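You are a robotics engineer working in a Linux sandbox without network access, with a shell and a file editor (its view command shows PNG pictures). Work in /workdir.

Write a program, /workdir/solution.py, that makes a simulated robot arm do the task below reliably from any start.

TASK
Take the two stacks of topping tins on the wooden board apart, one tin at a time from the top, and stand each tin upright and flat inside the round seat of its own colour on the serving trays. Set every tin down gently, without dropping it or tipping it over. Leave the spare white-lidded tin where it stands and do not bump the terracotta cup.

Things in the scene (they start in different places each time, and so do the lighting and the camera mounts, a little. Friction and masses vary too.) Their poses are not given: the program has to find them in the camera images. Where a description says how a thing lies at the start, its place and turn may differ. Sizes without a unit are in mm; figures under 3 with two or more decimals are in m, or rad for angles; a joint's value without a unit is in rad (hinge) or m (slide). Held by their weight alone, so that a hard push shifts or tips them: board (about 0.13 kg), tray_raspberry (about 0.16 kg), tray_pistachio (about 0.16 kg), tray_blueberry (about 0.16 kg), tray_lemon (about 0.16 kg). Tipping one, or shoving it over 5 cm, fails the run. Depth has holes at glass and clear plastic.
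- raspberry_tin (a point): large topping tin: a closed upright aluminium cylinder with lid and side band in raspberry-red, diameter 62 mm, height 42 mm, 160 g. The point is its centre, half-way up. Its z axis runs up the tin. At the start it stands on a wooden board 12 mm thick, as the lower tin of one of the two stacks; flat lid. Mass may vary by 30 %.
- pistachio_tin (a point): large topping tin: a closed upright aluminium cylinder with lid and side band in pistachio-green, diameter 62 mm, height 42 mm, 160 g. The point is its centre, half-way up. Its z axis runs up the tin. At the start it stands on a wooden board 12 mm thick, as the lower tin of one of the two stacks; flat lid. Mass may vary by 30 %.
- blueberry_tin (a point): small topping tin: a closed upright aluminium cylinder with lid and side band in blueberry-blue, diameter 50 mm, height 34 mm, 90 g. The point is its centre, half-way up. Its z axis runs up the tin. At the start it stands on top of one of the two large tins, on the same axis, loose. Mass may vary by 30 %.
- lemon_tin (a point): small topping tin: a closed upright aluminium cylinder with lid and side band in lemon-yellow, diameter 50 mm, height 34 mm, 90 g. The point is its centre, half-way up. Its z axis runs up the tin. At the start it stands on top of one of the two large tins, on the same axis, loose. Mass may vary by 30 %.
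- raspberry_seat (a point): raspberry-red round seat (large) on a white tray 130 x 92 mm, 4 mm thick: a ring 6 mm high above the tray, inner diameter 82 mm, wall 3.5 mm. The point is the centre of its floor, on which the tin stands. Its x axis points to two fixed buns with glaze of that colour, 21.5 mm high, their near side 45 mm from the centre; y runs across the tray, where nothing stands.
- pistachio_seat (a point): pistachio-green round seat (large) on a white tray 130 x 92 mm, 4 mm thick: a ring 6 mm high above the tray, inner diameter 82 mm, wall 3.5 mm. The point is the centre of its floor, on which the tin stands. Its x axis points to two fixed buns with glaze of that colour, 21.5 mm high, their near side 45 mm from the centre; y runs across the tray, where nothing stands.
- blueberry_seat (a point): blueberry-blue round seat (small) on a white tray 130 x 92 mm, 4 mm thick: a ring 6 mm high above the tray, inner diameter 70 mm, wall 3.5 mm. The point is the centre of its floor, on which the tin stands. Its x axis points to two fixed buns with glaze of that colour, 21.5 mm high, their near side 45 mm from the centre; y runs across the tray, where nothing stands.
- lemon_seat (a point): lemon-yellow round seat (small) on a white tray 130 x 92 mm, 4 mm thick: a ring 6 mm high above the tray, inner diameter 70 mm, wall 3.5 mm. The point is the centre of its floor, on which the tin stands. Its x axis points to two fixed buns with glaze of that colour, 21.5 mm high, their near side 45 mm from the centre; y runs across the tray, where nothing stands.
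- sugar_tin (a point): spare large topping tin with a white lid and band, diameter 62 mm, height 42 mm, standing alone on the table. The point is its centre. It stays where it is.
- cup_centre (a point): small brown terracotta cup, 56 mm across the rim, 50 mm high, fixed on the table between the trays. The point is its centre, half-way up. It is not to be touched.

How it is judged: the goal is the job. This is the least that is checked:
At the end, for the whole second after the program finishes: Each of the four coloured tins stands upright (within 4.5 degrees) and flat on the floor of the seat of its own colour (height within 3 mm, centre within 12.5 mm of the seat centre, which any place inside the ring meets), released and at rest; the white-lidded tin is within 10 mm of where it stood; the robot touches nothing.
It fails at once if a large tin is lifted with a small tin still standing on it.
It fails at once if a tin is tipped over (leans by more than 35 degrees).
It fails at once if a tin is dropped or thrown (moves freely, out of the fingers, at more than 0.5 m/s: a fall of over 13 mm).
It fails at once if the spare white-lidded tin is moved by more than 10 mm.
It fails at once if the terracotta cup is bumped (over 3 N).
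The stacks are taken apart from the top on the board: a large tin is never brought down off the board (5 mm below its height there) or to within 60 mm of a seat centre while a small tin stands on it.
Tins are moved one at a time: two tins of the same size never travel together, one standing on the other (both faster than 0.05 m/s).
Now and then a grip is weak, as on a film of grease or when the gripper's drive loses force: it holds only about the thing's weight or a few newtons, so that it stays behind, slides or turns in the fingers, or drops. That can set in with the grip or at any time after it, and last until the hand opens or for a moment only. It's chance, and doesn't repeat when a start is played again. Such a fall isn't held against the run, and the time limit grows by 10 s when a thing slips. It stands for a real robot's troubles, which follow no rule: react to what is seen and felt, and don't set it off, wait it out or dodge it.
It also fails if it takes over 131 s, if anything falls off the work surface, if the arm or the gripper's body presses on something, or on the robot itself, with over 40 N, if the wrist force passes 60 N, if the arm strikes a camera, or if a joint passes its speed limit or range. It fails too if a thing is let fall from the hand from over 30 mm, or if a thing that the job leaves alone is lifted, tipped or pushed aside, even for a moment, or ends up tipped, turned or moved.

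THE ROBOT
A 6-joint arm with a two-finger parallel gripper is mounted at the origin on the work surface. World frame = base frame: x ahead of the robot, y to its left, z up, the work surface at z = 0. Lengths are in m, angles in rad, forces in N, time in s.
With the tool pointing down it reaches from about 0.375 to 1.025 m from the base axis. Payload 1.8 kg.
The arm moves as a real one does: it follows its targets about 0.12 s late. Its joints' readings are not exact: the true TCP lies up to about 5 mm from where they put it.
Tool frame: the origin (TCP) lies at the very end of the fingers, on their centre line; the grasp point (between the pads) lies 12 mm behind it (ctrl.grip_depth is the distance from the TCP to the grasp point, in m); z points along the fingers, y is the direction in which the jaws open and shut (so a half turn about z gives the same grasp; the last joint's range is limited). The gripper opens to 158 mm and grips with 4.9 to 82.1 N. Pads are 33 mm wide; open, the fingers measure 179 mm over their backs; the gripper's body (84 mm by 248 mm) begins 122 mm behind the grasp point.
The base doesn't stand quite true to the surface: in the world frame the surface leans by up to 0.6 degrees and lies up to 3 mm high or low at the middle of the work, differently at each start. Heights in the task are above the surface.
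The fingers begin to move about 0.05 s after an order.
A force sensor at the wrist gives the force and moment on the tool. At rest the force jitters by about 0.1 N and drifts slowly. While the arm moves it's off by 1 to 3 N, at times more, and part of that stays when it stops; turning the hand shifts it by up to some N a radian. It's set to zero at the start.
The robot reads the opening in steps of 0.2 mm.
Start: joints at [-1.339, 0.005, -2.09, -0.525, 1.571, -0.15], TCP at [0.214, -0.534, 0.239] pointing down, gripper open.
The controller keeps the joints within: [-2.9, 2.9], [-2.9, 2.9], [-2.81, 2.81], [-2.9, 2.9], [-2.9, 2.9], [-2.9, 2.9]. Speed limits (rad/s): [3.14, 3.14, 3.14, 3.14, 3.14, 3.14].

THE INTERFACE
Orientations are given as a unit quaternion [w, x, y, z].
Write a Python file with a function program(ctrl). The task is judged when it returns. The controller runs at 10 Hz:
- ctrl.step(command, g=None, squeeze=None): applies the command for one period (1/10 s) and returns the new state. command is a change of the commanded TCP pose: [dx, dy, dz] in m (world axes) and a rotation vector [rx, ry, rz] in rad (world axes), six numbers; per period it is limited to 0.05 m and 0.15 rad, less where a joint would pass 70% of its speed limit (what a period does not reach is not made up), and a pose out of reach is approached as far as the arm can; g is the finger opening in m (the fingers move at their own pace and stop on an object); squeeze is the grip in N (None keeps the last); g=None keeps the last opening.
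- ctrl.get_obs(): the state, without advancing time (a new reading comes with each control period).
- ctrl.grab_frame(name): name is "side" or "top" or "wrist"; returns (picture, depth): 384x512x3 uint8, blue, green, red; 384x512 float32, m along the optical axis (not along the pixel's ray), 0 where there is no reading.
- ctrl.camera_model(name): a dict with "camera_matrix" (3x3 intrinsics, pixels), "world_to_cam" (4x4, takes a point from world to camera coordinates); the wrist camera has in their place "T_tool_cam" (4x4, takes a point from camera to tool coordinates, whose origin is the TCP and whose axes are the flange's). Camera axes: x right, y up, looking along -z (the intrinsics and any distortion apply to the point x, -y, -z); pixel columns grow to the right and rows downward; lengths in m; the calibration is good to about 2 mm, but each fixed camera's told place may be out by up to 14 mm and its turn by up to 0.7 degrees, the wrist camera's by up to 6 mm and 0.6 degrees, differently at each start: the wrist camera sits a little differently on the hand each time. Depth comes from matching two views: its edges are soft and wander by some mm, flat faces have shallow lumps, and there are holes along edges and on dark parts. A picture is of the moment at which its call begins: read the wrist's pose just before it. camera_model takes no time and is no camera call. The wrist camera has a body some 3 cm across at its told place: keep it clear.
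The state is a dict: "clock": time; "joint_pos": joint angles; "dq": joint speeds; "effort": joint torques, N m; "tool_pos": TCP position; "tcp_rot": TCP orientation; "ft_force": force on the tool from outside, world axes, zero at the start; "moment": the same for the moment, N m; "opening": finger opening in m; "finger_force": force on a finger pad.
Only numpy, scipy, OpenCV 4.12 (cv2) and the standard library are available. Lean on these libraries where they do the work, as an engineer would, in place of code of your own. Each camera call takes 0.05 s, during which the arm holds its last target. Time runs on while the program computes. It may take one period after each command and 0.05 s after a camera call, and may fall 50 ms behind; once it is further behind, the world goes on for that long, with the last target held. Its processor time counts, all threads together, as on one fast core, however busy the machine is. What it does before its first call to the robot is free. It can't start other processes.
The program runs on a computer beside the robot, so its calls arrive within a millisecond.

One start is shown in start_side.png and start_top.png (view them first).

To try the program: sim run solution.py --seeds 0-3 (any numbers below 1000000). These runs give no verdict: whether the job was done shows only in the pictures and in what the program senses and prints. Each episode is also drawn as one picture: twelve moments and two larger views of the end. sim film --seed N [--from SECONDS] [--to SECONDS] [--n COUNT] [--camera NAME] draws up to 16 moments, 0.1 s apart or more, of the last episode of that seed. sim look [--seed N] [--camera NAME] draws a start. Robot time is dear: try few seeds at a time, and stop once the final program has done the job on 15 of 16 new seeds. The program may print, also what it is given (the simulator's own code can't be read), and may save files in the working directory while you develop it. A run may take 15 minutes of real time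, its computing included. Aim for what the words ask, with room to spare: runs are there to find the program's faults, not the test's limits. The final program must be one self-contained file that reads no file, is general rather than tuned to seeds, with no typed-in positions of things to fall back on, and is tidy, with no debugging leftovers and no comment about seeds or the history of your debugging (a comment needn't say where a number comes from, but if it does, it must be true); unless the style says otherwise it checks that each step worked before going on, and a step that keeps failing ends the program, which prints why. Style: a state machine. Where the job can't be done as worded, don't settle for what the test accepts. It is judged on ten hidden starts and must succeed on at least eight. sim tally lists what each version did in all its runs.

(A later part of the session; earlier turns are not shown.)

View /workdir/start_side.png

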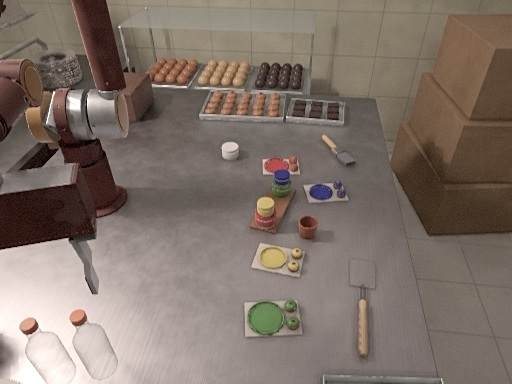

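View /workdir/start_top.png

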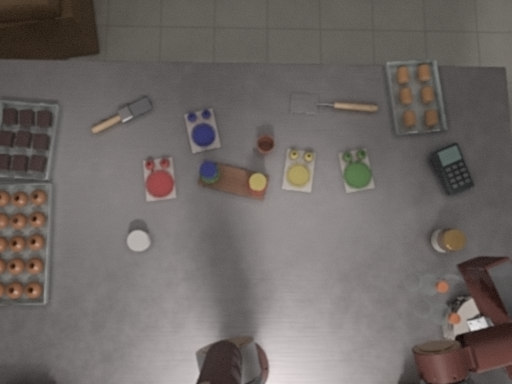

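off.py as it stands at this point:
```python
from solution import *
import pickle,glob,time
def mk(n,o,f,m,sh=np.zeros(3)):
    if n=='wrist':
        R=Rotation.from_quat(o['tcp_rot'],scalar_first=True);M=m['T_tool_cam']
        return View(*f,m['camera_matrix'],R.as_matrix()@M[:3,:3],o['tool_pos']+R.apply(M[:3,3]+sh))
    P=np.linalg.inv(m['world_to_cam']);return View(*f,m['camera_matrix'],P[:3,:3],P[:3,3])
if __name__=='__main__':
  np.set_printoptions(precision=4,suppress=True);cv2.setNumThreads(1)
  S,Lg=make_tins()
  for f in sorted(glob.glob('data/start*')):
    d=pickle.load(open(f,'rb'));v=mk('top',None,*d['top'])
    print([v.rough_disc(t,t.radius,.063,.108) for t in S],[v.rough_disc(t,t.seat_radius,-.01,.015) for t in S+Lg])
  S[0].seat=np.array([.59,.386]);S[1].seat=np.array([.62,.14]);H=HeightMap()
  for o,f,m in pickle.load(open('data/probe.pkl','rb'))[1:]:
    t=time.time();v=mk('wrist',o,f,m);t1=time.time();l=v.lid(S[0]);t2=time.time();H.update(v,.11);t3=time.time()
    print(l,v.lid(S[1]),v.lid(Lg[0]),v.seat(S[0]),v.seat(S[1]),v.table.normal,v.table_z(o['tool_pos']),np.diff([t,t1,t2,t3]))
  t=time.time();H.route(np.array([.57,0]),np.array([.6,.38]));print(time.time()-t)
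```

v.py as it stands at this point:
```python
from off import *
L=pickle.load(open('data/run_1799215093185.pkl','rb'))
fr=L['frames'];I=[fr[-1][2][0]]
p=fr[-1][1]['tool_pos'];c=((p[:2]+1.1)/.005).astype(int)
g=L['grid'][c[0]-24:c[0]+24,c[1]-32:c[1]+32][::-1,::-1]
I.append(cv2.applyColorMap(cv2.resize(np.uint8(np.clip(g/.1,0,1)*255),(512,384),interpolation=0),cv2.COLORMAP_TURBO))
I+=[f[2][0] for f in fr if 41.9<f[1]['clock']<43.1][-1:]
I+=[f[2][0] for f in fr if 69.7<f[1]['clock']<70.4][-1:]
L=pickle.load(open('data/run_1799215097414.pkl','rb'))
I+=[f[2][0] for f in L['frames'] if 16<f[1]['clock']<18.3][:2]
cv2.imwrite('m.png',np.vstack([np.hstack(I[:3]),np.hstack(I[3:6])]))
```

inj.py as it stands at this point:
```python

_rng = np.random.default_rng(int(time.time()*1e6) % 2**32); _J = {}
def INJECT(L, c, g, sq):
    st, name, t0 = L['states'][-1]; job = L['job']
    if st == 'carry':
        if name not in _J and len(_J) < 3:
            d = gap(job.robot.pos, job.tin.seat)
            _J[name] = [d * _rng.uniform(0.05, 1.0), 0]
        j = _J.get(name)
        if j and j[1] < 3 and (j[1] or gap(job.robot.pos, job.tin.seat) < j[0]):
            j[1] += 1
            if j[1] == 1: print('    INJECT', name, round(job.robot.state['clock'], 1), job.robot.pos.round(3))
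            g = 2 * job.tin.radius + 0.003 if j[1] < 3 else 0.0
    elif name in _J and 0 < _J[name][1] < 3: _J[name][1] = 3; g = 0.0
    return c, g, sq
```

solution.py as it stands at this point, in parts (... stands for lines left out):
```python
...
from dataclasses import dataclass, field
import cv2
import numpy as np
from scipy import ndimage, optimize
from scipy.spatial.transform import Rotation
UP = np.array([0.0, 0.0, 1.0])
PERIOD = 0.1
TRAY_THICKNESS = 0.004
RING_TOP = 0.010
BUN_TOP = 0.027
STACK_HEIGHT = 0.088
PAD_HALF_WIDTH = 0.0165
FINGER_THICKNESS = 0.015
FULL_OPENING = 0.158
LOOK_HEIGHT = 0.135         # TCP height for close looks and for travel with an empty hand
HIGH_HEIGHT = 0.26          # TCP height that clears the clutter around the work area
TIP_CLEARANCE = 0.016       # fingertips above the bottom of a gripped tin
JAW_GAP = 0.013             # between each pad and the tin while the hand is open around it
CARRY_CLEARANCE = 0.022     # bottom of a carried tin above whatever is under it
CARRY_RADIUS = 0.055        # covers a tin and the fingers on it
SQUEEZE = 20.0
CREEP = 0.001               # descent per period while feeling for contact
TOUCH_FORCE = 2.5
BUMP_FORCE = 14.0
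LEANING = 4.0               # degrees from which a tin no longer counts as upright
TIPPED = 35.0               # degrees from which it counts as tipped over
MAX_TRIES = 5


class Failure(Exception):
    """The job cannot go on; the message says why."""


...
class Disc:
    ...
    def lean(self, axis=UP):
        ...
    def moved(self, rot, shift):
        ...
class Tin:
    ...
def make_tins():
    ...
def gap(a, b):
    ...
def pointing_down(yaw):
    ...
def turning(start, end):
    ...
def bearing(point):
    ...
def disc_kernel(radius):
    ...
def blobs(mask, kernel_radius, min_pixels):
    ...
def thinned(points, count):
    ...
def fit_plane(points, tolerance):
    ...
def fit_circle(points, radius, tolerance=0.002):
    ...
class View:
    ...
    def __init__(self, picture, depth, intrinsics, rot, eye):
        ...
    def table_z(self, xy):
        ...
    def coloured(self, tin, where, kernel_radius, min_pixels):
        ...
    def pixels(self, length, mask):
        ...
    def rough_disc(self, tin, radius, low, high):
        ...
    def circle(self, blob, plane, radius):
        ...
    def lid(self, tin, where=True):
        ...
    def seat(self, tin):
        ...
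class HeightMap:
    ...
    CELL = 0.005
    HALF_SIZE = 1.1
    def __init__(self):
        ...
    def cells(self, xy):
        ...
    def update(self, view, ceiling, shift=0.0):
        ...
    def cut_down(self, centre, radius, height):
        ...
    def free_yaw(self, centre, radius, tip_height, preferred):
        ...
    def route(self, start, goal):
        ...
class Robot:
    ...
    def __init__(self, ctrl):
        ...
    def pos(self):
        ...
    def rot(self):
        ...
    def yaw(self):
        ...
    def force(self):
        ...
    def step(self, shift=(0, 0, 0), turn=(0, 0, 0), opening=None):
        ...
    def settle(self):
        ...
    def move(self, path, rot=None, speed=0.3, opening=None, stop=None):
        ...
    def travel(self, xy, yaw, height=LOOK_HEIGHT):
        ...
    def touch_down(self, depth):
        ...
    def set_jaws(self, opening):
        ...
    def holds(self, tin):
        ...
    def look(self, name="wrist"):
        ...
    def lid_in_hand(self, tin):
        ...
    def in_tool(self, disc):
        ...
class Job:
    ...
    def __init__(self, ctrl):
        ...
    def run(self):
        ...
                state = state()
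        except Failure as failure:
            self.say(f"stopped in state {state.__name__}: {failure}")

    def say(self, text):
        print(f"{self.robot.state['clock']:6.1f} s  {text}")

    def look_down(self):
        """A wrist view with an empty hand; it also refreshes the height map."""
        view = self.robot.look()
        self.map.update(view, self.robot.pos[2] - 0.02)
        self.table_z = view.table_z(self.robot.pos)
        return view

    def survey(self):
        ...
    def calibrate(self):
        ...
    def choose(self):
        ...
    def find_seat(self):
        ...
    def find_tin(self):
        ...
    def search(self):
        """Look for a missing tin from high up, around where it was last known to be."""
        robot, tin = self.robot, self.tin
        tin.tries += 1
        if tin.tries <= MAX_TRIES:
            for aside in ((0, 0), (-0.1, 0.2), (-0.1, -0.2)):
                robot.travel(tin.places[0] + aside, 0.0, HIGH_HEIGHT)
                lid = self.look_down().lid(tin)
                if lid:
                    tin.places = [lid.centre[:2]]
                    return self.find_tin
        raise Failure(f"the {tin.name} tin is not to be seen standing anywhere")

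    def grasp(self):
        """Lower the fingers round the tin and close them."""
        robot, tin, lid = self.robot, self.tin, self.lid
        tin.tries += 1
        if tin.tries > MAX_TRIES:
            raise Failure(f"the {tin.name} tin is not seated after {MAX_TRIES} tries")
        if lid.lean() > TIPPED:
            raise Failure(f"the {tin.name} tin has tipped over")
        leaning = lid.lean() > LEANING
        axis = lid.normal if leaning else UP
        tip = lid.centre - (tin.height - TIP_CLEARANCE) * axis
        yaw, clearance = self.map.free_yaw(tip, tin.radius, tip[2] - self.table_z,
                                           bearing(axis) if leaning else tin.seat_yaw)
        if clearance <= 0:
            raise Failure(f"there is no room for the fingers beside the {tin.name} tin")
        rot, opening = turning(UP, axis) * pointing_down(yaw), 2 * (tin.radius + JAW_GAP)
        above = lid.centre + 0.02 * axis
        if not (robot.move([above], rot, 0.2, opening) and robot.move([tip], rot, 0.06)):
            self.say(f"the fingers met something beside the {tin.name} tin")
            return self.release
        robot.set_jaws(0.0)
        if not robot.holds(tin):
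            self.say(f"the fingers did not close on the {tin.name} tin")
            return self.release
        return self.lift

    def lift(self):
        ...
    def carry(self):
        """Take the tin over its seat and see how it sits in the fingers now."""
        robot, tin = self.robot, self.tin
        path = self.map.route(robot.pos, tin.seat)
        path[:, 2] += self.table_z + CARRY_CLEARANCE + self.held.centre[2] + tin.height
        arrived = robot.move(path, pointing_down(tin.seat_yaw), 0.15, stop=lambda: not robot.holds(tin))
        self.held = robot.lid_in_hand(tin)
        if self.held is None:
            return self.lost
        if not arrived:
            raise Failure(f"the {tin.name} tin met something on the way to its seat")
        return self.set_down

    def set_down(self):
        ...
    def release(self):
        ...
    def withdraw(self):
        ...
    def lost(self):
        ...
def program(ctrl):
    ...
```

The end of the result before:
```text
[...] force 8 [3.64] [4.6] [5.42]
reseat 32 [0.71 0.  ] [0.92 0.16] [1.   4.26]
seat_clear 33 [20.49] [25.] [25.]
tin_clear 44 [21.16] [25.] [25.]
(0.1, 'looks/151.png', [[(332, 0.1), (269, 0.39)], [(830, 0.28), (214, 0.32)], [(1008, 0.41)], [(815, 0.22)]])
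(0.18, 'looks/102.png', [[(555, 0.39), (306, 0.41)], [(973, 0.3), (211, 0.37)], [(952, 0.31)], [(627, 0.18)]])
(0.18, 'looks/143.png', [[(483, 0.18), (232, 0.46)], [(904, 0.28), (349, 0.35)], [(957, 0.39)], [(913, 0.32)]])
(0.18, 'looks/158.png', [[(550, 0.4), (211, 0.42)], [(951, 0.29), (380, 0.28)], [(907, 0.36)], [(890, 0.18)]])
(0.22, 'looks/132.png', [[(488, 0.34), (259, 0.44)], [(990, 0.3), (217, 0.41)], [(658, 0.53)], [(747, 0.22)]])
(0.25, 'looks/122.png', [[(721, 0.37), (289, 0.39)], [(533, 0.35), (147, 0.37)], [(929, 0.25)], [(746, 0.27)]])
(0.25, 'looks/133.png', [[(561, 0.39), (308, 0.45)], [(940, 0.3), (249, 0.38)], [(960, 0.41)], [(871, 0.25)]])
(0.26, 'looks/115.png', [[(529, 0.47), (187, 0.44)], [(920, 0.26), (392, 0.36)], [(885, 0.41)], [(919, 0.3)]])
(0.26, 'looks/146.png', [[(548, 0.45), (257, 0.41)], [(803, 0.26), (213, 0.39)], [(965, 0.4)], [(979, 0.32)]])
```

```bash
cd /workdir; sed -i 's/d \* _rng.uniform(0.05, 1.0)/d - _rng.uniform(0.0, 0.07)/' inj.py; cat solution.py shim.py inj.py > dev.py; for s in 151 102 143 158; do sim run dev.py --seeds $s-$s > o$s.txt 2>&1 & done; wait; cat o151.txt o102.txt o143.txt o158.txt | grep -v "find_seat@.*choose@"
```

```text
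seed 151: ran (22.25 s)
  peaks (forces smoothed over 0.04 s; joint_speed as a share of its limit): {'wrist_N': 2.78, 'joint_speed': 0.41}
  printed:
        survey@0.0 calibrate@0.0 choose@6.2
        INJECT lemon 13.6 [0.44  0.14  0.092]
      14.4 s  the lemon tin slipped out of the fingers
        find_seat@6.2 find_tin@7.9 grasp@9.8 lift@12.3 carry@13.0 [0.8, -0.1, -18.1]/0.2 lost@14.2 withdraw@14.4 find_tin@15.3 search@16.1
    Traceback (most recent call last):
      File "/workdir/dev.py", line 703, in program
        st = st()
      File "/workdir/dev.py", line 568, in search
        raise Failure(f"the {tin.name} tin is not to be seen standing anywhere")
    program.Failure: the lemon tin is not to be seen standing anywhere
    
    shift [0.0002 0.0037 0.    ]
    data/run_1799215357994.pkl
seed 151 drawn, picture: /workdir/pics/film_20_151.png
1 run
seed 102: ran (21.45 s)
  peaks (forces smoothed over 0.04 s; joint_speed as a share of its limit): {'wrist_N': 2.78, 'joint_speed': 0.38}
  printed:
        survey@0.0 calibrate@0.0 choose@6.2
        INJECT blueberry 12.8 [0.498 0.12  0.087]
      13.8 s  the blueberry tin slipped out of the fingers
        find_seat@6.2 find_tin@7.7 grasp@9.1 lift@11.6 carry@12.4 [0.3, -0.4, -17.8]/0.4 lost@13.6 withdraw@13.8 find_tin@14.7 search@15.4
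    Traceback (most recent call last):
      File "/workdir/dev.py", line 703, in program
        st = st()
      File "/workdir/dev.py", line 568, in search
        raise Failure(f"the {tin.name} tin is not to be seen standing anywhere")
    program.Failure: the blueberry tin is not to be seen standing anywhere
    
    shift [-0.0043 -0.0005  0.    ]
    data/run_1799215356994.pkl
seed 102 drawn, picture: /workdir/pics/film_18_102.png
1 run
seed 143: ran (22.95 s)
  peaks (forces smoothed over 0.04 s; joint_speed as a share of its limit): {'wrist_N': 3.35, 'joint_speed': 0.37}
  printed:
        survey@0.0 calibrate@0.0 choose@6.5
        INJECT lemon 13.8 [0.617 0.146 0.086]
      15.1 s  the lemon tin slipped out of the fingers
        find_seat@6.5 find_tin@7.9 grasp@9.7 lift@12.1 carry@12.9 [0.8, 0.5, -18.0]/1.0 lost@14.8 withdraw@15.1 find_tin@16.1 search@16.9
    Traceback (most recent call last):
      File "/workdir/dev.py", line 703, in program
        st = st()
      File "/workdir/dev.py", line 568, in search
        raise Failure(f"the {tin.name} tin is not to be seen standing anywhere")
    program.Failure: the lemon tin is not to be seen standing anywhere
    
    shift [ 0.0002 -0.0011  0.    ]
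    data/run_1799215357802.pkl
seed 143 drawn, picture: /workdir/pics/film_19_143.png
1 run
seed 158: ran (22.25 s)
  peaks (forces smoothed over 0.04 s; joint_speed as a share of its limit): {'wrist_N': 3.5, 'joint_speed': 0.38}
  printed:
        survey@0.0 calibrate@0.0 choose@6.5
        INJECT blueberry 13.7 [0.493 0.056 0.094]
      14.7 s  the blueberry tin slipped out of the fingers
        find_seat@6.5 find_tin@8.1 grasp@9.8 lift@12.3 carry@13.0 [-0.2, -0.3, -18.1]/0.9 lost@14.4 withdraw@14.7 find_tin@15.6 search@16.4
    Traceback (most recent call last):
      File "/workdir/dev.py", line 703, in program
        st = st()
      File "/workdir/dev.py", line 568, in search
        raise Failure(f"the {tin.name} tin is not to be seen standing anywhere")
    program.Failure: the blueberry tin is not to be seen standing anywhere
    
    shift [ 0.0014 -0.0045  0.    ]
    data/run_1799215357693.pkl
seed 158 drawn, picture: /workdir/pics/film_17_158.png
1 run
```

```bash
cd /workdir; cat > v.py <<'E'
from off import *
R=[]
for f in sorted(glob.glob('data/run_*'))[-4:]:
    L=pickle.load(open(f,'rb'));fr=L['frames'];R.append([fr[-4][2][0],fr[-3][2][0]])
cv2.imwrite('m.png',np.vstack([np.hstack(R[0]+R[1]),np.hstack(R[2]+R[3])]))
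E
python3 v.py
```

View /workdir/m.png

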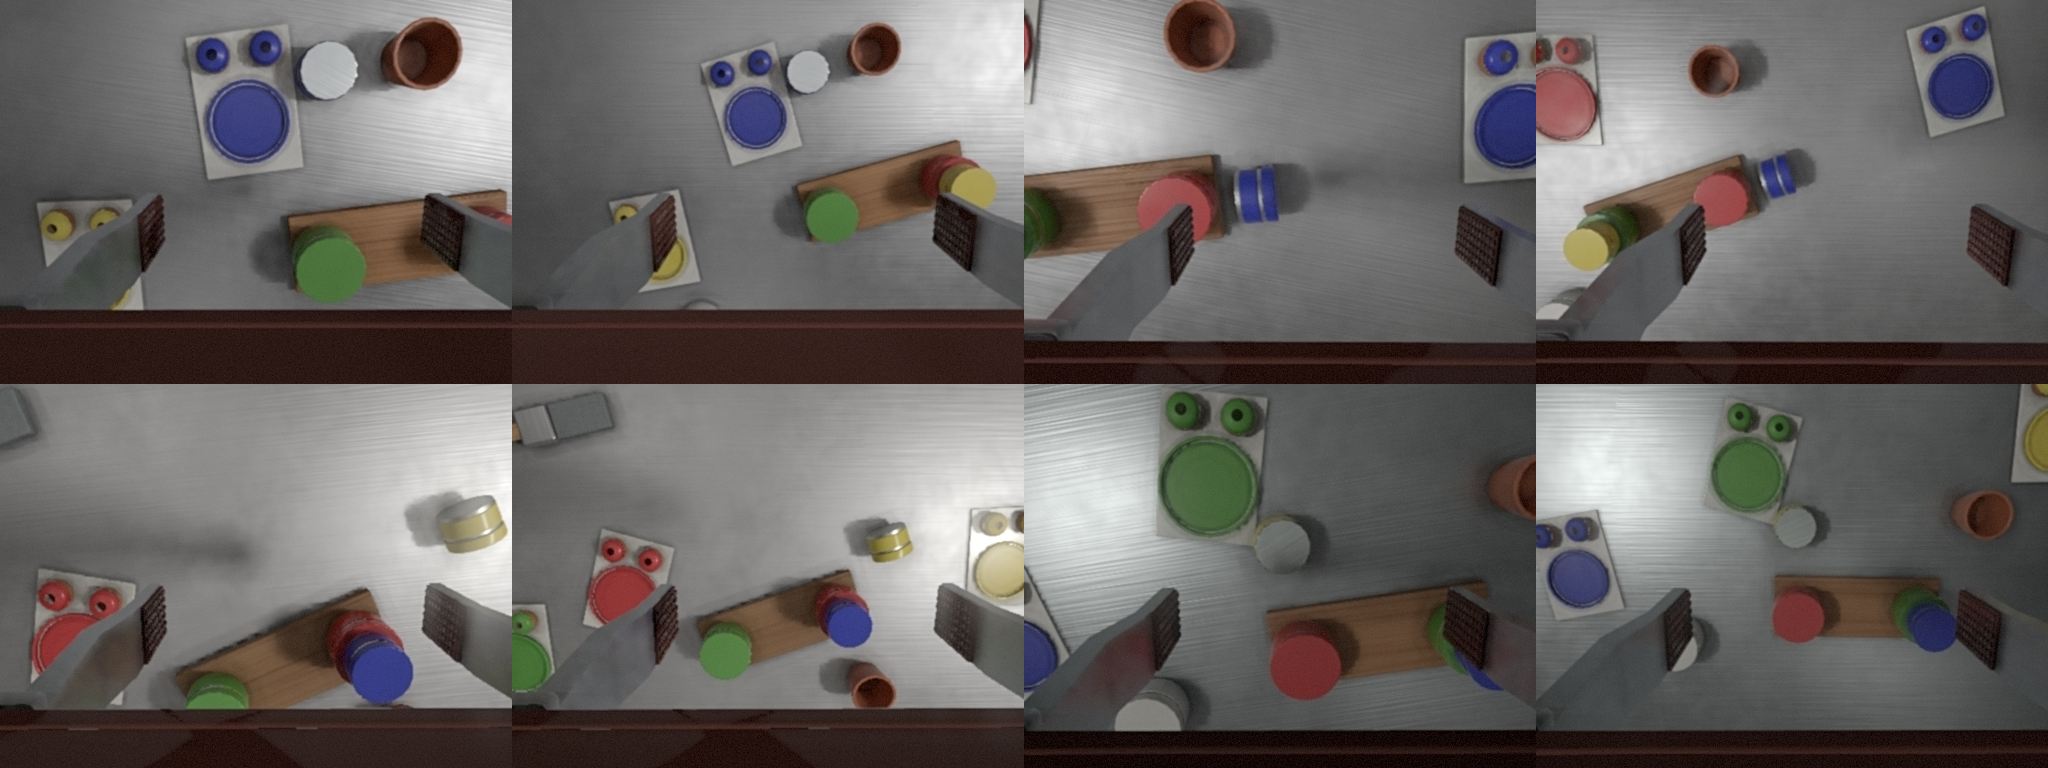

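```bash
cd /workdir; python3 - <<'E'
s=open('solution.py').read()
def rep(a,b):
    global s
    assert s.count(a)==1,a
    s=s.replace(a,b)
a=s.index("        tin.tries += 1\n        if tin.tries <= MAX_TRIES");b=s.index("    def grasp")
s=s[:a]+'''        self.count_try()
        last = np.append(tin.places[0], 0.0)
        for swing in (0.0, 0.4, -0.4):
            place = Rotation.from_euler("z", swing).apply(last)
            robot.travel(place, bearing(place), HIGH_HEIGHT)
            lid = self.look_down().lid(tin)
            if lid:
                tin.places = [lid.centre[:2]]
                return self.find_tin
        raise Failure(f"the {tin.name} tin is not to be seen lid up; it may have tumbled over")

'''+s[b:]
rep('''        tin.tries += 1
        if tin.tries > MAX_TRIES:
            raise Failure(f"the {tin.name} tin is not seated after {MAX_TRIES} tries")
''','''        self.count_try()
''')
rep('''    def look_down(self):''','''    def count_try(self):
        self.tin.tries += 1
        if self.tin.tries > MAX_TRIES:
            raise Failure(f"the {self.tin.name} tin is not seated after {MAX_TRIES} tries")

    def look_down(self):''')
rep("MAX_TRIES = 5","MAX_TRIES = 6")
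rep('''            raise Failure(f"the {tin.name} tin met something on the way to its seat")
''','''            self.say(f"the carry of the {tin.name} tin was cut short; planning it anew")
            self.count_try()
            return self.carry
''')
open('solution.py','w').write(s)
E
cat solution.py | sed -n '215,700p'; sim run solution.py --seeds 1000-1003
```

```text
        centre, seen = fit_circle(outline @ axes.T, radius)
        return plane.centre + centre @ axes, seen

    def lid(self, tin, where=True):
        """The tin's lid among the pixels in `where`, or None."""
        for blob in self.coloured(tin, (self.heights > BUN_TOP) & where, 3, 400):
            plane = fit_plane(self.points[blob], 0.0015)
            flat = blob.copy()
            flat[blob] = np.abs((self.points[blob] - plane.centre) @ plane.normal) < 0.003
            for face in blobs(flat, 3, 400)[:1]:
                centre, seen = self.circle(face, plane, tin.radius)
                inside = np.linalg.norm(self.points[face] - centre, axis=1) < 0.85 * tin.radius
                full = np.pi * self.pixels(0.85 * tin.radius, face) ** 2
                if seen > 0.5 and 0.55 * full < inside.sum() and face.sum() < 1.8 * full:
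                    return Disc(centre, fit_plane(self.points[face][inside], 0.002).normal)
        return None

    def seat(self, tin):
        """Centre of the floor of the tin's seat, or None."""
        near = np.hypot(self.points[..., 0] - tin.seat[0], self.points[..., 1] - tin.seat[1]) < 0.09
        normal = self.table.normal
        rim = Disc(self.table.centre + (RING_TOP - 0.002) * normal, normal)
        for blob in self.coloured(tin, near & (self.heights < RING_TOP + 0.004), 2, 1000):
            centre, seen = self.circle(blob, rim, tin.seat_radius)
            if seen > 0.6:
                return np.append(centre[:2], self.table_z(centre) + TRAY_THICKNESS)
        return None


class HeightMap:
    """Heights of things above the table, on a grid around the robot."""
    CELL = 0.005
    HALF_SIZE = 1.1

    def __init__(self):
        count = int(2 * self.HALF_SIZE / self.CELL)
        self.grid = np.zeros((count, count), np.float32)
        self.xy = (np.moveaxis(np.indices(self.grid.shape), 0, -1) + 0.5) * self.CELL - self.HALF_SIZE

    def cells(self, xy):
        index = ((xy + self.HALF_SIZE) / self.CELL).astype(int).clip(0, len(self.grid) - 1)
        return index[..., 0], index[..., 1]

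    def update(self, view, ceiling, shift=0.0):
        """Overwrite the cells that a view shows; whatever is above `ceiling` is the robot."""
        robot = (view.valid & (view.points[..., 2] > ceiling)).astype(np.uint8)
        mask = view.valid & (cv2.dilate(robot, disc_kernel(9)) == 0)    # depth edges are soft
        cells = np.ravel_multi_index(self.cells(view.points[mask][:, :2] + shift), self.grid.shape)
        flat = self.grid.reshape(-1)
        flat[cells] = 0
        np.maximum.at(flat, cells, view.heights[mask])

    def cut_down(self, centre, radius, height):
        near = np.linalg.norm(self.xy - centre[:2], axis=-1) < radius
        self.grid[near] = np.minimum(self.grid[near], height)

    def free_yaw(self, centre, radius, tip_height, preferred):
        """The yaw at which the open fingers best clear their surroundings, and that clearance."""
        reach = np.linalg.norm(self.xy - centre[:2], axis=-1)
        tall = (self.grid > tip_height - 0.005) & (reach > radius + JAW_GAP) & (reach < 0.12)
        spokes = self.xy[ndimage.binary_opening(tall, np.ones((2, 2)))] - centre[:2]
        yaws = bearing(centre) + np.radians(np.arange(-90, 91, 5))
        along = np.abs(spokes @ [np.cos(yaws), np.sin(yaws)]) - PAD_HALF_WIDTH
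        across = np.abs(spokes @ [-np.sin(yaws), np.cos(yaws)]) - radius - JAW_GAP - FINGER_THICKNESS
        clearance = np.hypot(along.clip(0), across.clip(0)).min(axis=0, initial=0.025)
        best = np.argmax(clearance * (1 - 0.2 * np.abs(np.sin(yaws - preferred))))
        return yaws[best], clearance[best]

    def route(self, start, goal):
        """A curve (x, y, height to clear) that goes round tall things rather than over them."""
        tops = cv2.dilate(self.grid, disc_kernel(CARRY_RADIUS / self.CELL))
        s = np.linspace(0, 1, 50)[:, None]
        offsets = np.mgrid[-0.32:0.33:0.04, -0.32:0.33:0.04].reshape(2, -1).T
        bends = ((start[:2] + goal[:2]) / 2 + offsets)[:, None]
        curves = (1 - s) ** 2 * start[:2] + 2 * s * (1 - s) * bends + s ** 2 * goal[:2]
        heights = tops[self.cells(curves)]
        strides = np.linalg.norm(np.diff(curves, axis=1), axis=2)
        reach = np.linalg.norm(curves, axis=2)[:, 1:]
        cost = strides * (1 + (heights[:, 1:] / 0.025) ** 2 + 50 * ((reach < 0.42) | (reach > 0.95)))
        best = np.argmin(cost.sum(axis=1))
        run = np.append(0, np.cumsum(strides[best]))
        ramped = np.max(heights[best] - 0.5 * np.abs(run - run[:, None]), axis=1)
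        return np.column_stack([curves[best], ramped])


# ---------------------------------------------------------------- robot

class Robot:
    """Smooth guarded motions, the gripper and the cameras."""

    def __init__(self, ctrl):
        self.ctrl = ctrl
        self.models = {name: ctrl.camera_model(name) for name in ("top", "side", "wrist")}
        self.camera_shift = np.zeros(3)     # correction to the wrist camera's place, tool frame
        self.state = ctrl.get_obs()

    @property
    def pos(self):
        return np.array(self.state["tool_pos"])

    @property
    def rot(self):
        return Rotation.from_quat(self.state["tcp_rot"], scalar_first=True)

    @property
    def yaw(self):
        return bearing(self.rot.apply([1.0, 0.0, 0.0]))

    @property
    def force(self):
        return np.array(self.state["ft_force"])

    def step(self, shift=(0, 0, 0), turn=(0, 0, 0), opening=None):
        self.state = self.ctrl.step(np.append(shift, turn), g=opening, squeeze=SQUEEZE)

    def settle(self):
        for _ in range(6):
            self.step()
            if np.abs(self.state["dq"]).max() < 0.015:
                break

    def move(self, path, rot=None, speed=0.3, opening=None, stop=None):
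        """Take the TCP through the points of `path`. False if a bump or `stop()` cut it short."""
        path = np.vstack([self.pos, path])
        run = np.append(0, np.cumsum(np.linalg.norm(np.diff(path, axis=0), axis=1) + 1e-9))
        turn = np.zeros(3) if rot is None else (rot * self.rot.inv()).as_rotvec()
        duration = max(run[-1] / speed, np.sqrt(6 * run[-1] / (3.5 * speed)),
                       np.linalg.norm(turn) / 0.8)
        t = np.linspace(0, 1, int(np.ceil(duration / PERIOD)) + 1)
        progress = t * t * (3 - 2 * t)
        points = np.column_stack([np.interp(progress * run[-1], run, axis) for axis in path.T])
        resting = self.force
        for shift, share in zip(np.diff(points, axis=0), np.diff(progress)):
            self.step(shift, share * turn, opening)
            if np.linalg.norm(self.force - resting) > BUMP_FORCE:
                self.step(-2 * shift)
                self.settle()
                return False
            resting += 0.2 * (self.force - resting)     # the sensor's zero wanders as the arm moves
            if stop and stop():
                self.settle()
                return False
        self.settle()
        return True

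    def travel(self, xy, yaw, height=LOOK_HEIGHT):
        """Bring the empty hand over a place, pointing down and wide open."""
        level = max(height, self.pos[2])
        goal = np.append(xy[:2], height)
        path = [goal]
        if abs(height - self.pos[2]) > 0.02:
            path = [np.append(self.pos[:2], level), np.append(xy[:2], level), goal]
        if not self.move(path, pointing_down(yaw), opening=FULL_OPENING):
            raise Failure("the hand met something while travelling")
        if self.state["opening"] < 0.9 * FULL_OPENING:
            self.set_jaws(FULL_OPENING)

    def touch_down(self, depth):
        """Creep down by at most `depth` until something bears the tin. True on contact."""
        resting, lowest = self.force[2], self.pos[2] - depth
        for _ in range(int(depth / CREEP) + 6):
            self.step(-CREEP * UP)
            if self.force[2] - resting > TOUCH_FORCE:
                self.step(CREEP * UP)
                return True
            if self.pos[2] < lowest:
                break
        return False

    def set_jaws(self, opening):
        """Work the fingers until they arrive or stop on something."""
        for count in range(15):
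            before = self.state["opening"]
            self.step(opening=opening)
            if count > 0 and abs(self.state["opening"] - before) < 0.001:
                break

    def holds(self, tin):
        return abs(self.state["opening"] - 2 * tin.radius) < 0.005

    def look(self, name="wrist"):
        self.state = self.ctrl.get_obs()
        picture, depth = self.ctrl.grab_frame(name)
        model = self.models[name]
        if name == "wrist":
            mount = np.array(model["T_tool_cam"])
            rot = self.rot.as_matrix() @ mount[:3, :3]
            eye = self.pos + self.rot.apply(mount[:3, 3] + self.camera_shift)
        else:
            pose = np.linalg.inv(model["world_to_cam"])
            rot, eye = pose[:3, :3], pose[:3, 3]
        return View(picture, depth, np.array(model["camera_matrix"]), rot, eye)

    def lid_in_hand(self, tin):
        """The lid of the held tin in the tool frame, or None."""
        for _ in range(3):
            if self.holds(tin):
                view = self.look()
                offsets = view.points - self.pos.astype(np.float32)
                lid = view.lid(tin, np.linalg.norm(offsets, axis=-1) < 0.06)
                if lid:
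                    return self.in_tool(lid)
        return None

    def in_tool(self, disc):
        back = self.rot.inv()
        return disc.moved(back, -back.apply(self.pos))


# ---------------------------------------------------------------- the job

class Job:
    """The state machine. A state is a method that returns the next state, or None at the end."""

    def __init__(self, ctrl):
        self.robot = Robot(ctrl)
        self.small, self.large = make_tins()
        self.map = HeightMap()
        self.top_view = None
        self.table_z = 0.0
        self.tin = None         # the tin being worked on
        self.lid = None         # its lid as last seen standing, world frame
        self.held = None        # its lid in the hand, tool frame

    def run(self):
        state = self.survey
        try:
            while state:
                state = state()
        except Failure as failure:
            self.say(f"stopped in state {state.__name__}: {failure}")

    def say(self, text):
        print(f"{self.robot.state['clock']:6.1f} s  {text}")

    def count_try(self):
        self.tin.tries += 1
        if self.tin.tries > MAX_TRIES:
            raise Failure(f"the {self.tin.name} tin is not seated after {MAX_TRIES} tries")

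    def look_down(self):
        """A wrist view with an empty hand; it also refreshes the height map."""
        view = self.robot.look()
        self.map.update(view, self.robot.pos[2] - 0.02)
        self.table_z = view.table_z(self.robot.pos)
        return view

    def survey(self):
        """Find the stacks and seats roughly from the top, or failing that from the side."""
        tins = self.small + self.large
        for camera in ("top", "top", "side", "side"):
            view = self.robot.look(camera)
            self.top_view = self.top_view or view
            for tin in self.small:
                if not tin.places:
                    stack = view.rough_disc(tin, tin.radius, STACK_HEIGHT - 0.02, STACK_HEIGHT + 0.02)
                    tin.places = [] if stack is None else [stack]
            for tin in tins:
                if tin.seat is None:
                    tin.seat = view.rough_disc(tin, tin.seat_radius, -0.01, RING_TOP + 0.005)
            if all(tin.places for tin in self.small) and all(tin.seat is not None for tin in tins):
                return self.calibrate
        raise Failure("the fixed cameras do not show both stacks and all four seats")

    def calibrate(self):
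        """See one lid from two yaws to find where the wrist camera really sits on the hand."""
        robot = self.robot
        tin = min(self.small, key=lambda tin: gap(tin.places[0], robot.pos))
        rough, ceiling = tin.places[0], robot.pos[2] - 0.02
        yaw = bearing(rough)
        robot.travel(rough, yaw - np.pi / 2, HIGH_HEIGHT)
        centres, rots = [], []
        for turn in (-np.pi / 2, 0.0):
            robot.travel(rough, yaw + turn)
            lid = robot.look().lid(tin) or robot.look().lid(tin)
            if lid is None:
                raise Failure(f"the wrist camera does not show the {tin.name} tin")
            centres.append(lid.centre[:2])
            rots.append(robot.rot.as_matrix()[:2, :2])
        shift = np.linalg.solve(rots[0] - rots[1], centres[1] - centres[0])
        if np.linalg.norm(shift) > 0.015:
            raise Failure("the two views of the same lid do not agree")
        robot.camera_shift[:2] = shift

        top_error = centres[1] + rots[1] @ shift - rough
        self.map.update(self.top_view, ceiling, top_error)
        stacks = [each.places[0] + top_error for each in self.small]
        for each, stack in zip(self.small, stacks):
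            each.places = [stack]
        for each in self.large:
            each.places = list(stacks)
        for each in self.small + self.large:
            each.seat = each.seat + top_error
        self.look_down()
        return self.choose

    def choose(self):
        """Take the next tin; the large ones only once both small ones are seated."""
        for group in (self.small, self.large):
            waiting = [tin for tin in group if not tin.done]
            if waiting:
                self.tin = min(waiting, key=lambda tin: gap(tin.seat, self.robot.pos))
                return self.find_seat
        self.say("all four tins are seated")
        return None

    def find_seat(self):
        """Measure the seat from close by and choose how the hand will stand over it."""
        tin = self.tin
        for aside in ((0, 0), (-0.04, 0), (0, 0.04), (0, -0.04)):
            self.robot.travel(tin.seat[:2] + aside, bearing(tin.seat) / 2)
            seat = self.look_down().seat(tin)
            if seat is not None:
                tin.seat = seat
                tin.seat_yaw, _ = self.map.free_yaw(seat, tin.radius, TRAY_THICKNESS + TIP_CLEARANCE,
                                                    self.robot.yaw)
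                return self.find_tin
        raise Failure(f"the wrist camera does not show the {tin.name} seat")

    def find_tin(self):
        """Measure the tin from straight above; it is done if it stands flat in its seat."""
        robot, tin = self.robot, self.tin
        for place in sorted(tin.places, key=lambda place: gap(place, robot.pos)):
            robot.travel(place, tin.seat_yaw)
            view = self.look_down()
            lid = view.lid(tin)
            if lid and gap(lid.centre, robot.pos) > 0.03:
                robot.travel(lid.centre, tin.seat_yaw)
                view = self.look_down()
                lid = view.lid(tin)
            if lid:
                break
        else:
            return self.search
        self.lid, tin.places = lid, [lid.centre[:2]]
        seat = view.seat(tin) if gap(lid.centre, tin.seat) < 0.12 else None
        if seat is not None:
            tin.seat = seat
        off, rise = gap(lid.centre, tin.seat), lid.centre[2] - tin.height - tin.seat[2]
        lean = lid.lean(view.table.normal)
        if off < 0.010 and abs(rise) < 0.0025 and lean < LEANING:
            self.say(f"{tin.name} is seated: {1e3 * off:.1f} mm off centre, "
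                     f"{1e3 * rise:+.1f} mm high, leaning {lean:.1f} degrees")
            tin.done = True
            return self.choose
        return self.grasp

    def search(self):
        """Look for a missing tin from high up, around where it was last known to be."""
        robot, tin = self.robot, self.tin
        self.count_try()
        last = np.append(tin.places[0], 0.0)
        for swing in (0.0, 0.4, -0.4):
            place = Rotation.from_euler("z", swing).apply(last)
            robot.travel(place, bearing(place), HIGH_HEIGHT)
            lid = self.look_down().lid(tin)
            if lid:
                tin.places = [lid.centre[:2]]
                return self.find_tin
        raise Failure(f"the {tin.name} tin is not to be seen lid up; it may have tumbled over")

    def grasp(self):
        """Lower the fingers round the tin and close them."""
        robot, tin, lid = self.robot, self.tin, self.lid
        self.count_try()
        if lid.lean() > TIPPED:
            raise Failure(f"the {tin.name} tin has tipped over")
        leaning = lid.lean() > LEANING
        axis = lid.normal if leaning else UP
        tip = lid.centre - (tin.height - TIP_CLEARANCE) * axis
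        yaw, clearance = self.map.free_yaw(tip, tin.radius, tip[2] - self.table_z,
                                           bearing(axis) if leaning else tin.seat_yaw)
        if clearance <= 0:
            raise Failure(f"there is no room for the fingers beside the {tin.name} tin")
        rot, opening = turning(UP, axis) * pointing_down(yaw), 2 * (tin.radius + JAW_GAP)
        above = lid.centre + 0.02 * axis
        if not (robot.move([above], rot, 0.2, opening) and robot.move([tip], rot, 0.06)):
            self.say(f"the fingers met something beside the {tin.name} tin")
            return self.release
        robot.set_jaws(0.0)
        if not robot.holds(tin):
            self.say(f"the fingers did not close on the {tin.name} tin")
            return self.release
        return self.lift

    def lift(self):
        """Raise the tin a little and check that it came along, firmly held and unturned."""
        robot, tin = self.robot, self.tin
        expected = robot.in_tool(self.lid)
        rise = 0.012
        robot.move([robot.pos + rise * UP], speed=0.1)
        self.held = robot.lid_in_hand(tin)
        if self.held is None:
            return self.lost
        slid = self.held.centre[2] - expected.centre[2]
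        grip = robot.state["finger_force"]
        if slid > 0.004 or self.held.lean(expected.normal) > 8 or grip < SQUEEZE / 2:
            self.say(f"poor grip on the {tin.name} tin ({grip:.0f} N, slid {1e3 * slid:.0f} mm); "
                     "gripping it anew")
            robot.touch_down(rise - slid + 0.003)
            return self.release
        self.map.cut_down(self.lid.centre, tin.radius + JAW_GAP,
                          self.lid.centre[2] - tin.height - self.table_z)
        return self.carry

    def carry(self):
        """Take the tin over its seat and see how it sits in the fingers now."""
        robot, tin = self.robot, self.tin
        path = self.map.route(robot.pos, tin.seat)
        path[:, 2] += self.table_z + CARRY_CLEARANCE + self.held.centre[2] + tin.height
        arrived = robot.move(path, pointing_down(tin.seat_yaw), 0.15, stop=lambda: not robot.holds(tin))
        self.held = robot.lid_in_hand(tin)
        if self.held is None:
            return self.lost
        if not arrived:
            self.say(f"the carry of the {tin.name} tin was cut short; planning it anew")
            self.count_try()
            return self.carry
        return self.set_down

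    def set_down(self):
        """Lower the tin, upright and centred, until the seat bears it."""
        robot, tin = self.robot, self.tin
        for clearance in (0.014, 0.004):
            rot = pointing_down(tin.seat_yaw)
            if self.held.lean(-UP) > LEANING:
                rot = turning(rot.apply(self.held.normal), UP) * rot
            goal = tin.seat + (tin.height + clearance) * UP - rot.apply(self.held.centre)
            robot.move([goal], rot, 0.05, stop=lambda: not robot.holds(tin))
            self.held = robot.lid_in_hand(tin)
            if self.held is None:
                return self.lost
        tin.places = [tin.seat[:2]]
        bottom = robot.pos[2] + robot.rot.apply(self.held.centre)[2] - tin.height
        if not robot.touch_down(bottom - tin.seat[2] + 0.003):
            self.say(f"the seat was not felt under the {tin.name} tin")
        return self.release

    def release(self):
        """Open the fingers just clear of the tin."""
        self.robot.set_jaws(2 * (self.tin.radius + JAW_GAP))
        return self.withdraw

    def withdraw(self):
        """Draw the empty fingers straight up."""
        robot = self.robot
        if not robot.move([np.append(robot.pos[:2], LOOK_HEIGHT)]):
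            raise Failure("the hand met something while rising")
        return self.find_tin

    def lost(self):
        """The tin is not held as it should be. It, and any tin it may strike, must be seen again."""
        robot, tin = self.robot, self.tin
        tin.places = [robot.pos[:2]]
        for other in self.small + self.large:
            other.done = other.done and gap(other.seat, robot.pos) > 0.15
        robot.set_jaws(0.0)
        if robot.state["opening"] < 0.01:
            self.say(f"the {tin.name} tin slipped out of the fingers")
            return self.withdraw
        self.say(f"the {tin.name} tin is askew in the fingers; putting it down")
        robot.touch_down(robot.pos[2] - self.table_z - RING_TOP)
        return self.release


def program(ctrl):
    cv2.setNumThreads(1)
    Job(ctrl).run()
seed 1000: ran (62.8 s)
  peaks (forces smoothed over 0.04 s; joint_speed as a share of its limit): {'wrist_N': 9.36, 'joint_speed': 0.39}
  printed:
      19.1 s  blueberry is seated: 3.1 mm off centre, -0.0 mm high, leaning 0.2 degrees
      32.2 s  lemon is seated: 2.1 mm off centre, -0.2 mm high, leaning 0.5 degrees
      45.6 s  raspberry is seated: 3.1 mm off centre, +0.0 mm high, leaning 0.2 degrees
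      61.5 s  pistachio is seated: 1.6 mm off centre, -0.0 mm high, leaning 0.1 degrees
      61.5 s  all four tins are seated
seed 1001: ran (67.9 s)
  peaks (forces smoothed over 0.04 s; joint_speed as a share of its limit): {'wrist_N': 9.81, 'joint_speed': 0.44}
  printed:
      19.6 s  lemon is seated: 2.1 mm off centre, -0.0 mm high, leaning 0.3 degrees
      33.6 s  blueberry is seated: 1.6 mm off centre, +0.1 mm high, leaning 0.1 degrees
      50.9 s  raspberry is seated: 2.1 mm off centre, +0.1 mm high, leaning 0.2 degrees
      66.5 s  pistachio is seated: 0.2 mm off centre, -0.1 mm high, leaning 0.2 degrees
      66.5 s  all four tins are seated
seed 1002: ran (76.6 s)
  peaks (forces smoothed over 0.04 s; joint_speed as a share of its limit): {'wrist_N': 7.9, 'joint_speed': 0.38}
  printed:
      20.6 s  blueberry is seated: 1.7 mm off centre, -0.0 mm high, leaning 0.3 degrees
      32.2 s  the seat was not felt under the lemon tin
      34.5 s  lemon is seated: 2.6 mm off centre, -0.1 mm high, leaning 0.4 degrees
      42.6 s  poor grip on the raspberry tin (20 N, slid 9 mm); gripping it anew
      58.0 s  raspberry is seated: 2.7 mm off centre, -0.1 mm high, leaning 0.3 degrees
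      75.2 s  pistachio is seated: 0.7 mm off centre, -0.1 mm high, leaning 0.2 degrees
      75.2 s  all four tins are seated
seed 1003: ran (65.3 s)
  peaks (forces smoothed over 0.04 s; joint_speed as a share of its limit): {'wrist_N': 9.8, 'joint_speed': 0.43}
  printed:
      20.1 s  lemon is seated: 2.1 mm off centre, -0.3 mm high, leaning 0.2 degrees
      35.2 s  blueberry is seated: 2.2 mm off centre, -0.1 mm high, leaning 0.3 degrees
      49.0 s  pistachio is seated: 2.7 mm off centre, -0.2 mm high, leaning 0.1 degrees
      64.0 s  raspberry is seated: 1.7 mm off centre, -0.0 mm high, leaning 0.1 degrees
      64.0 s  all four tins are seated
seed 1000 drawn, picture: /workdir/pics/film_24_1000.png
seed 1001 drawn, picture: /workdir/pics/film_24_1001.png
seed 1002 drawn, picture: /workdir/pics/film_24_1002.png
seed 1003 drawn, picture: /workdir/pics/film_24_1003.png
4 run
```

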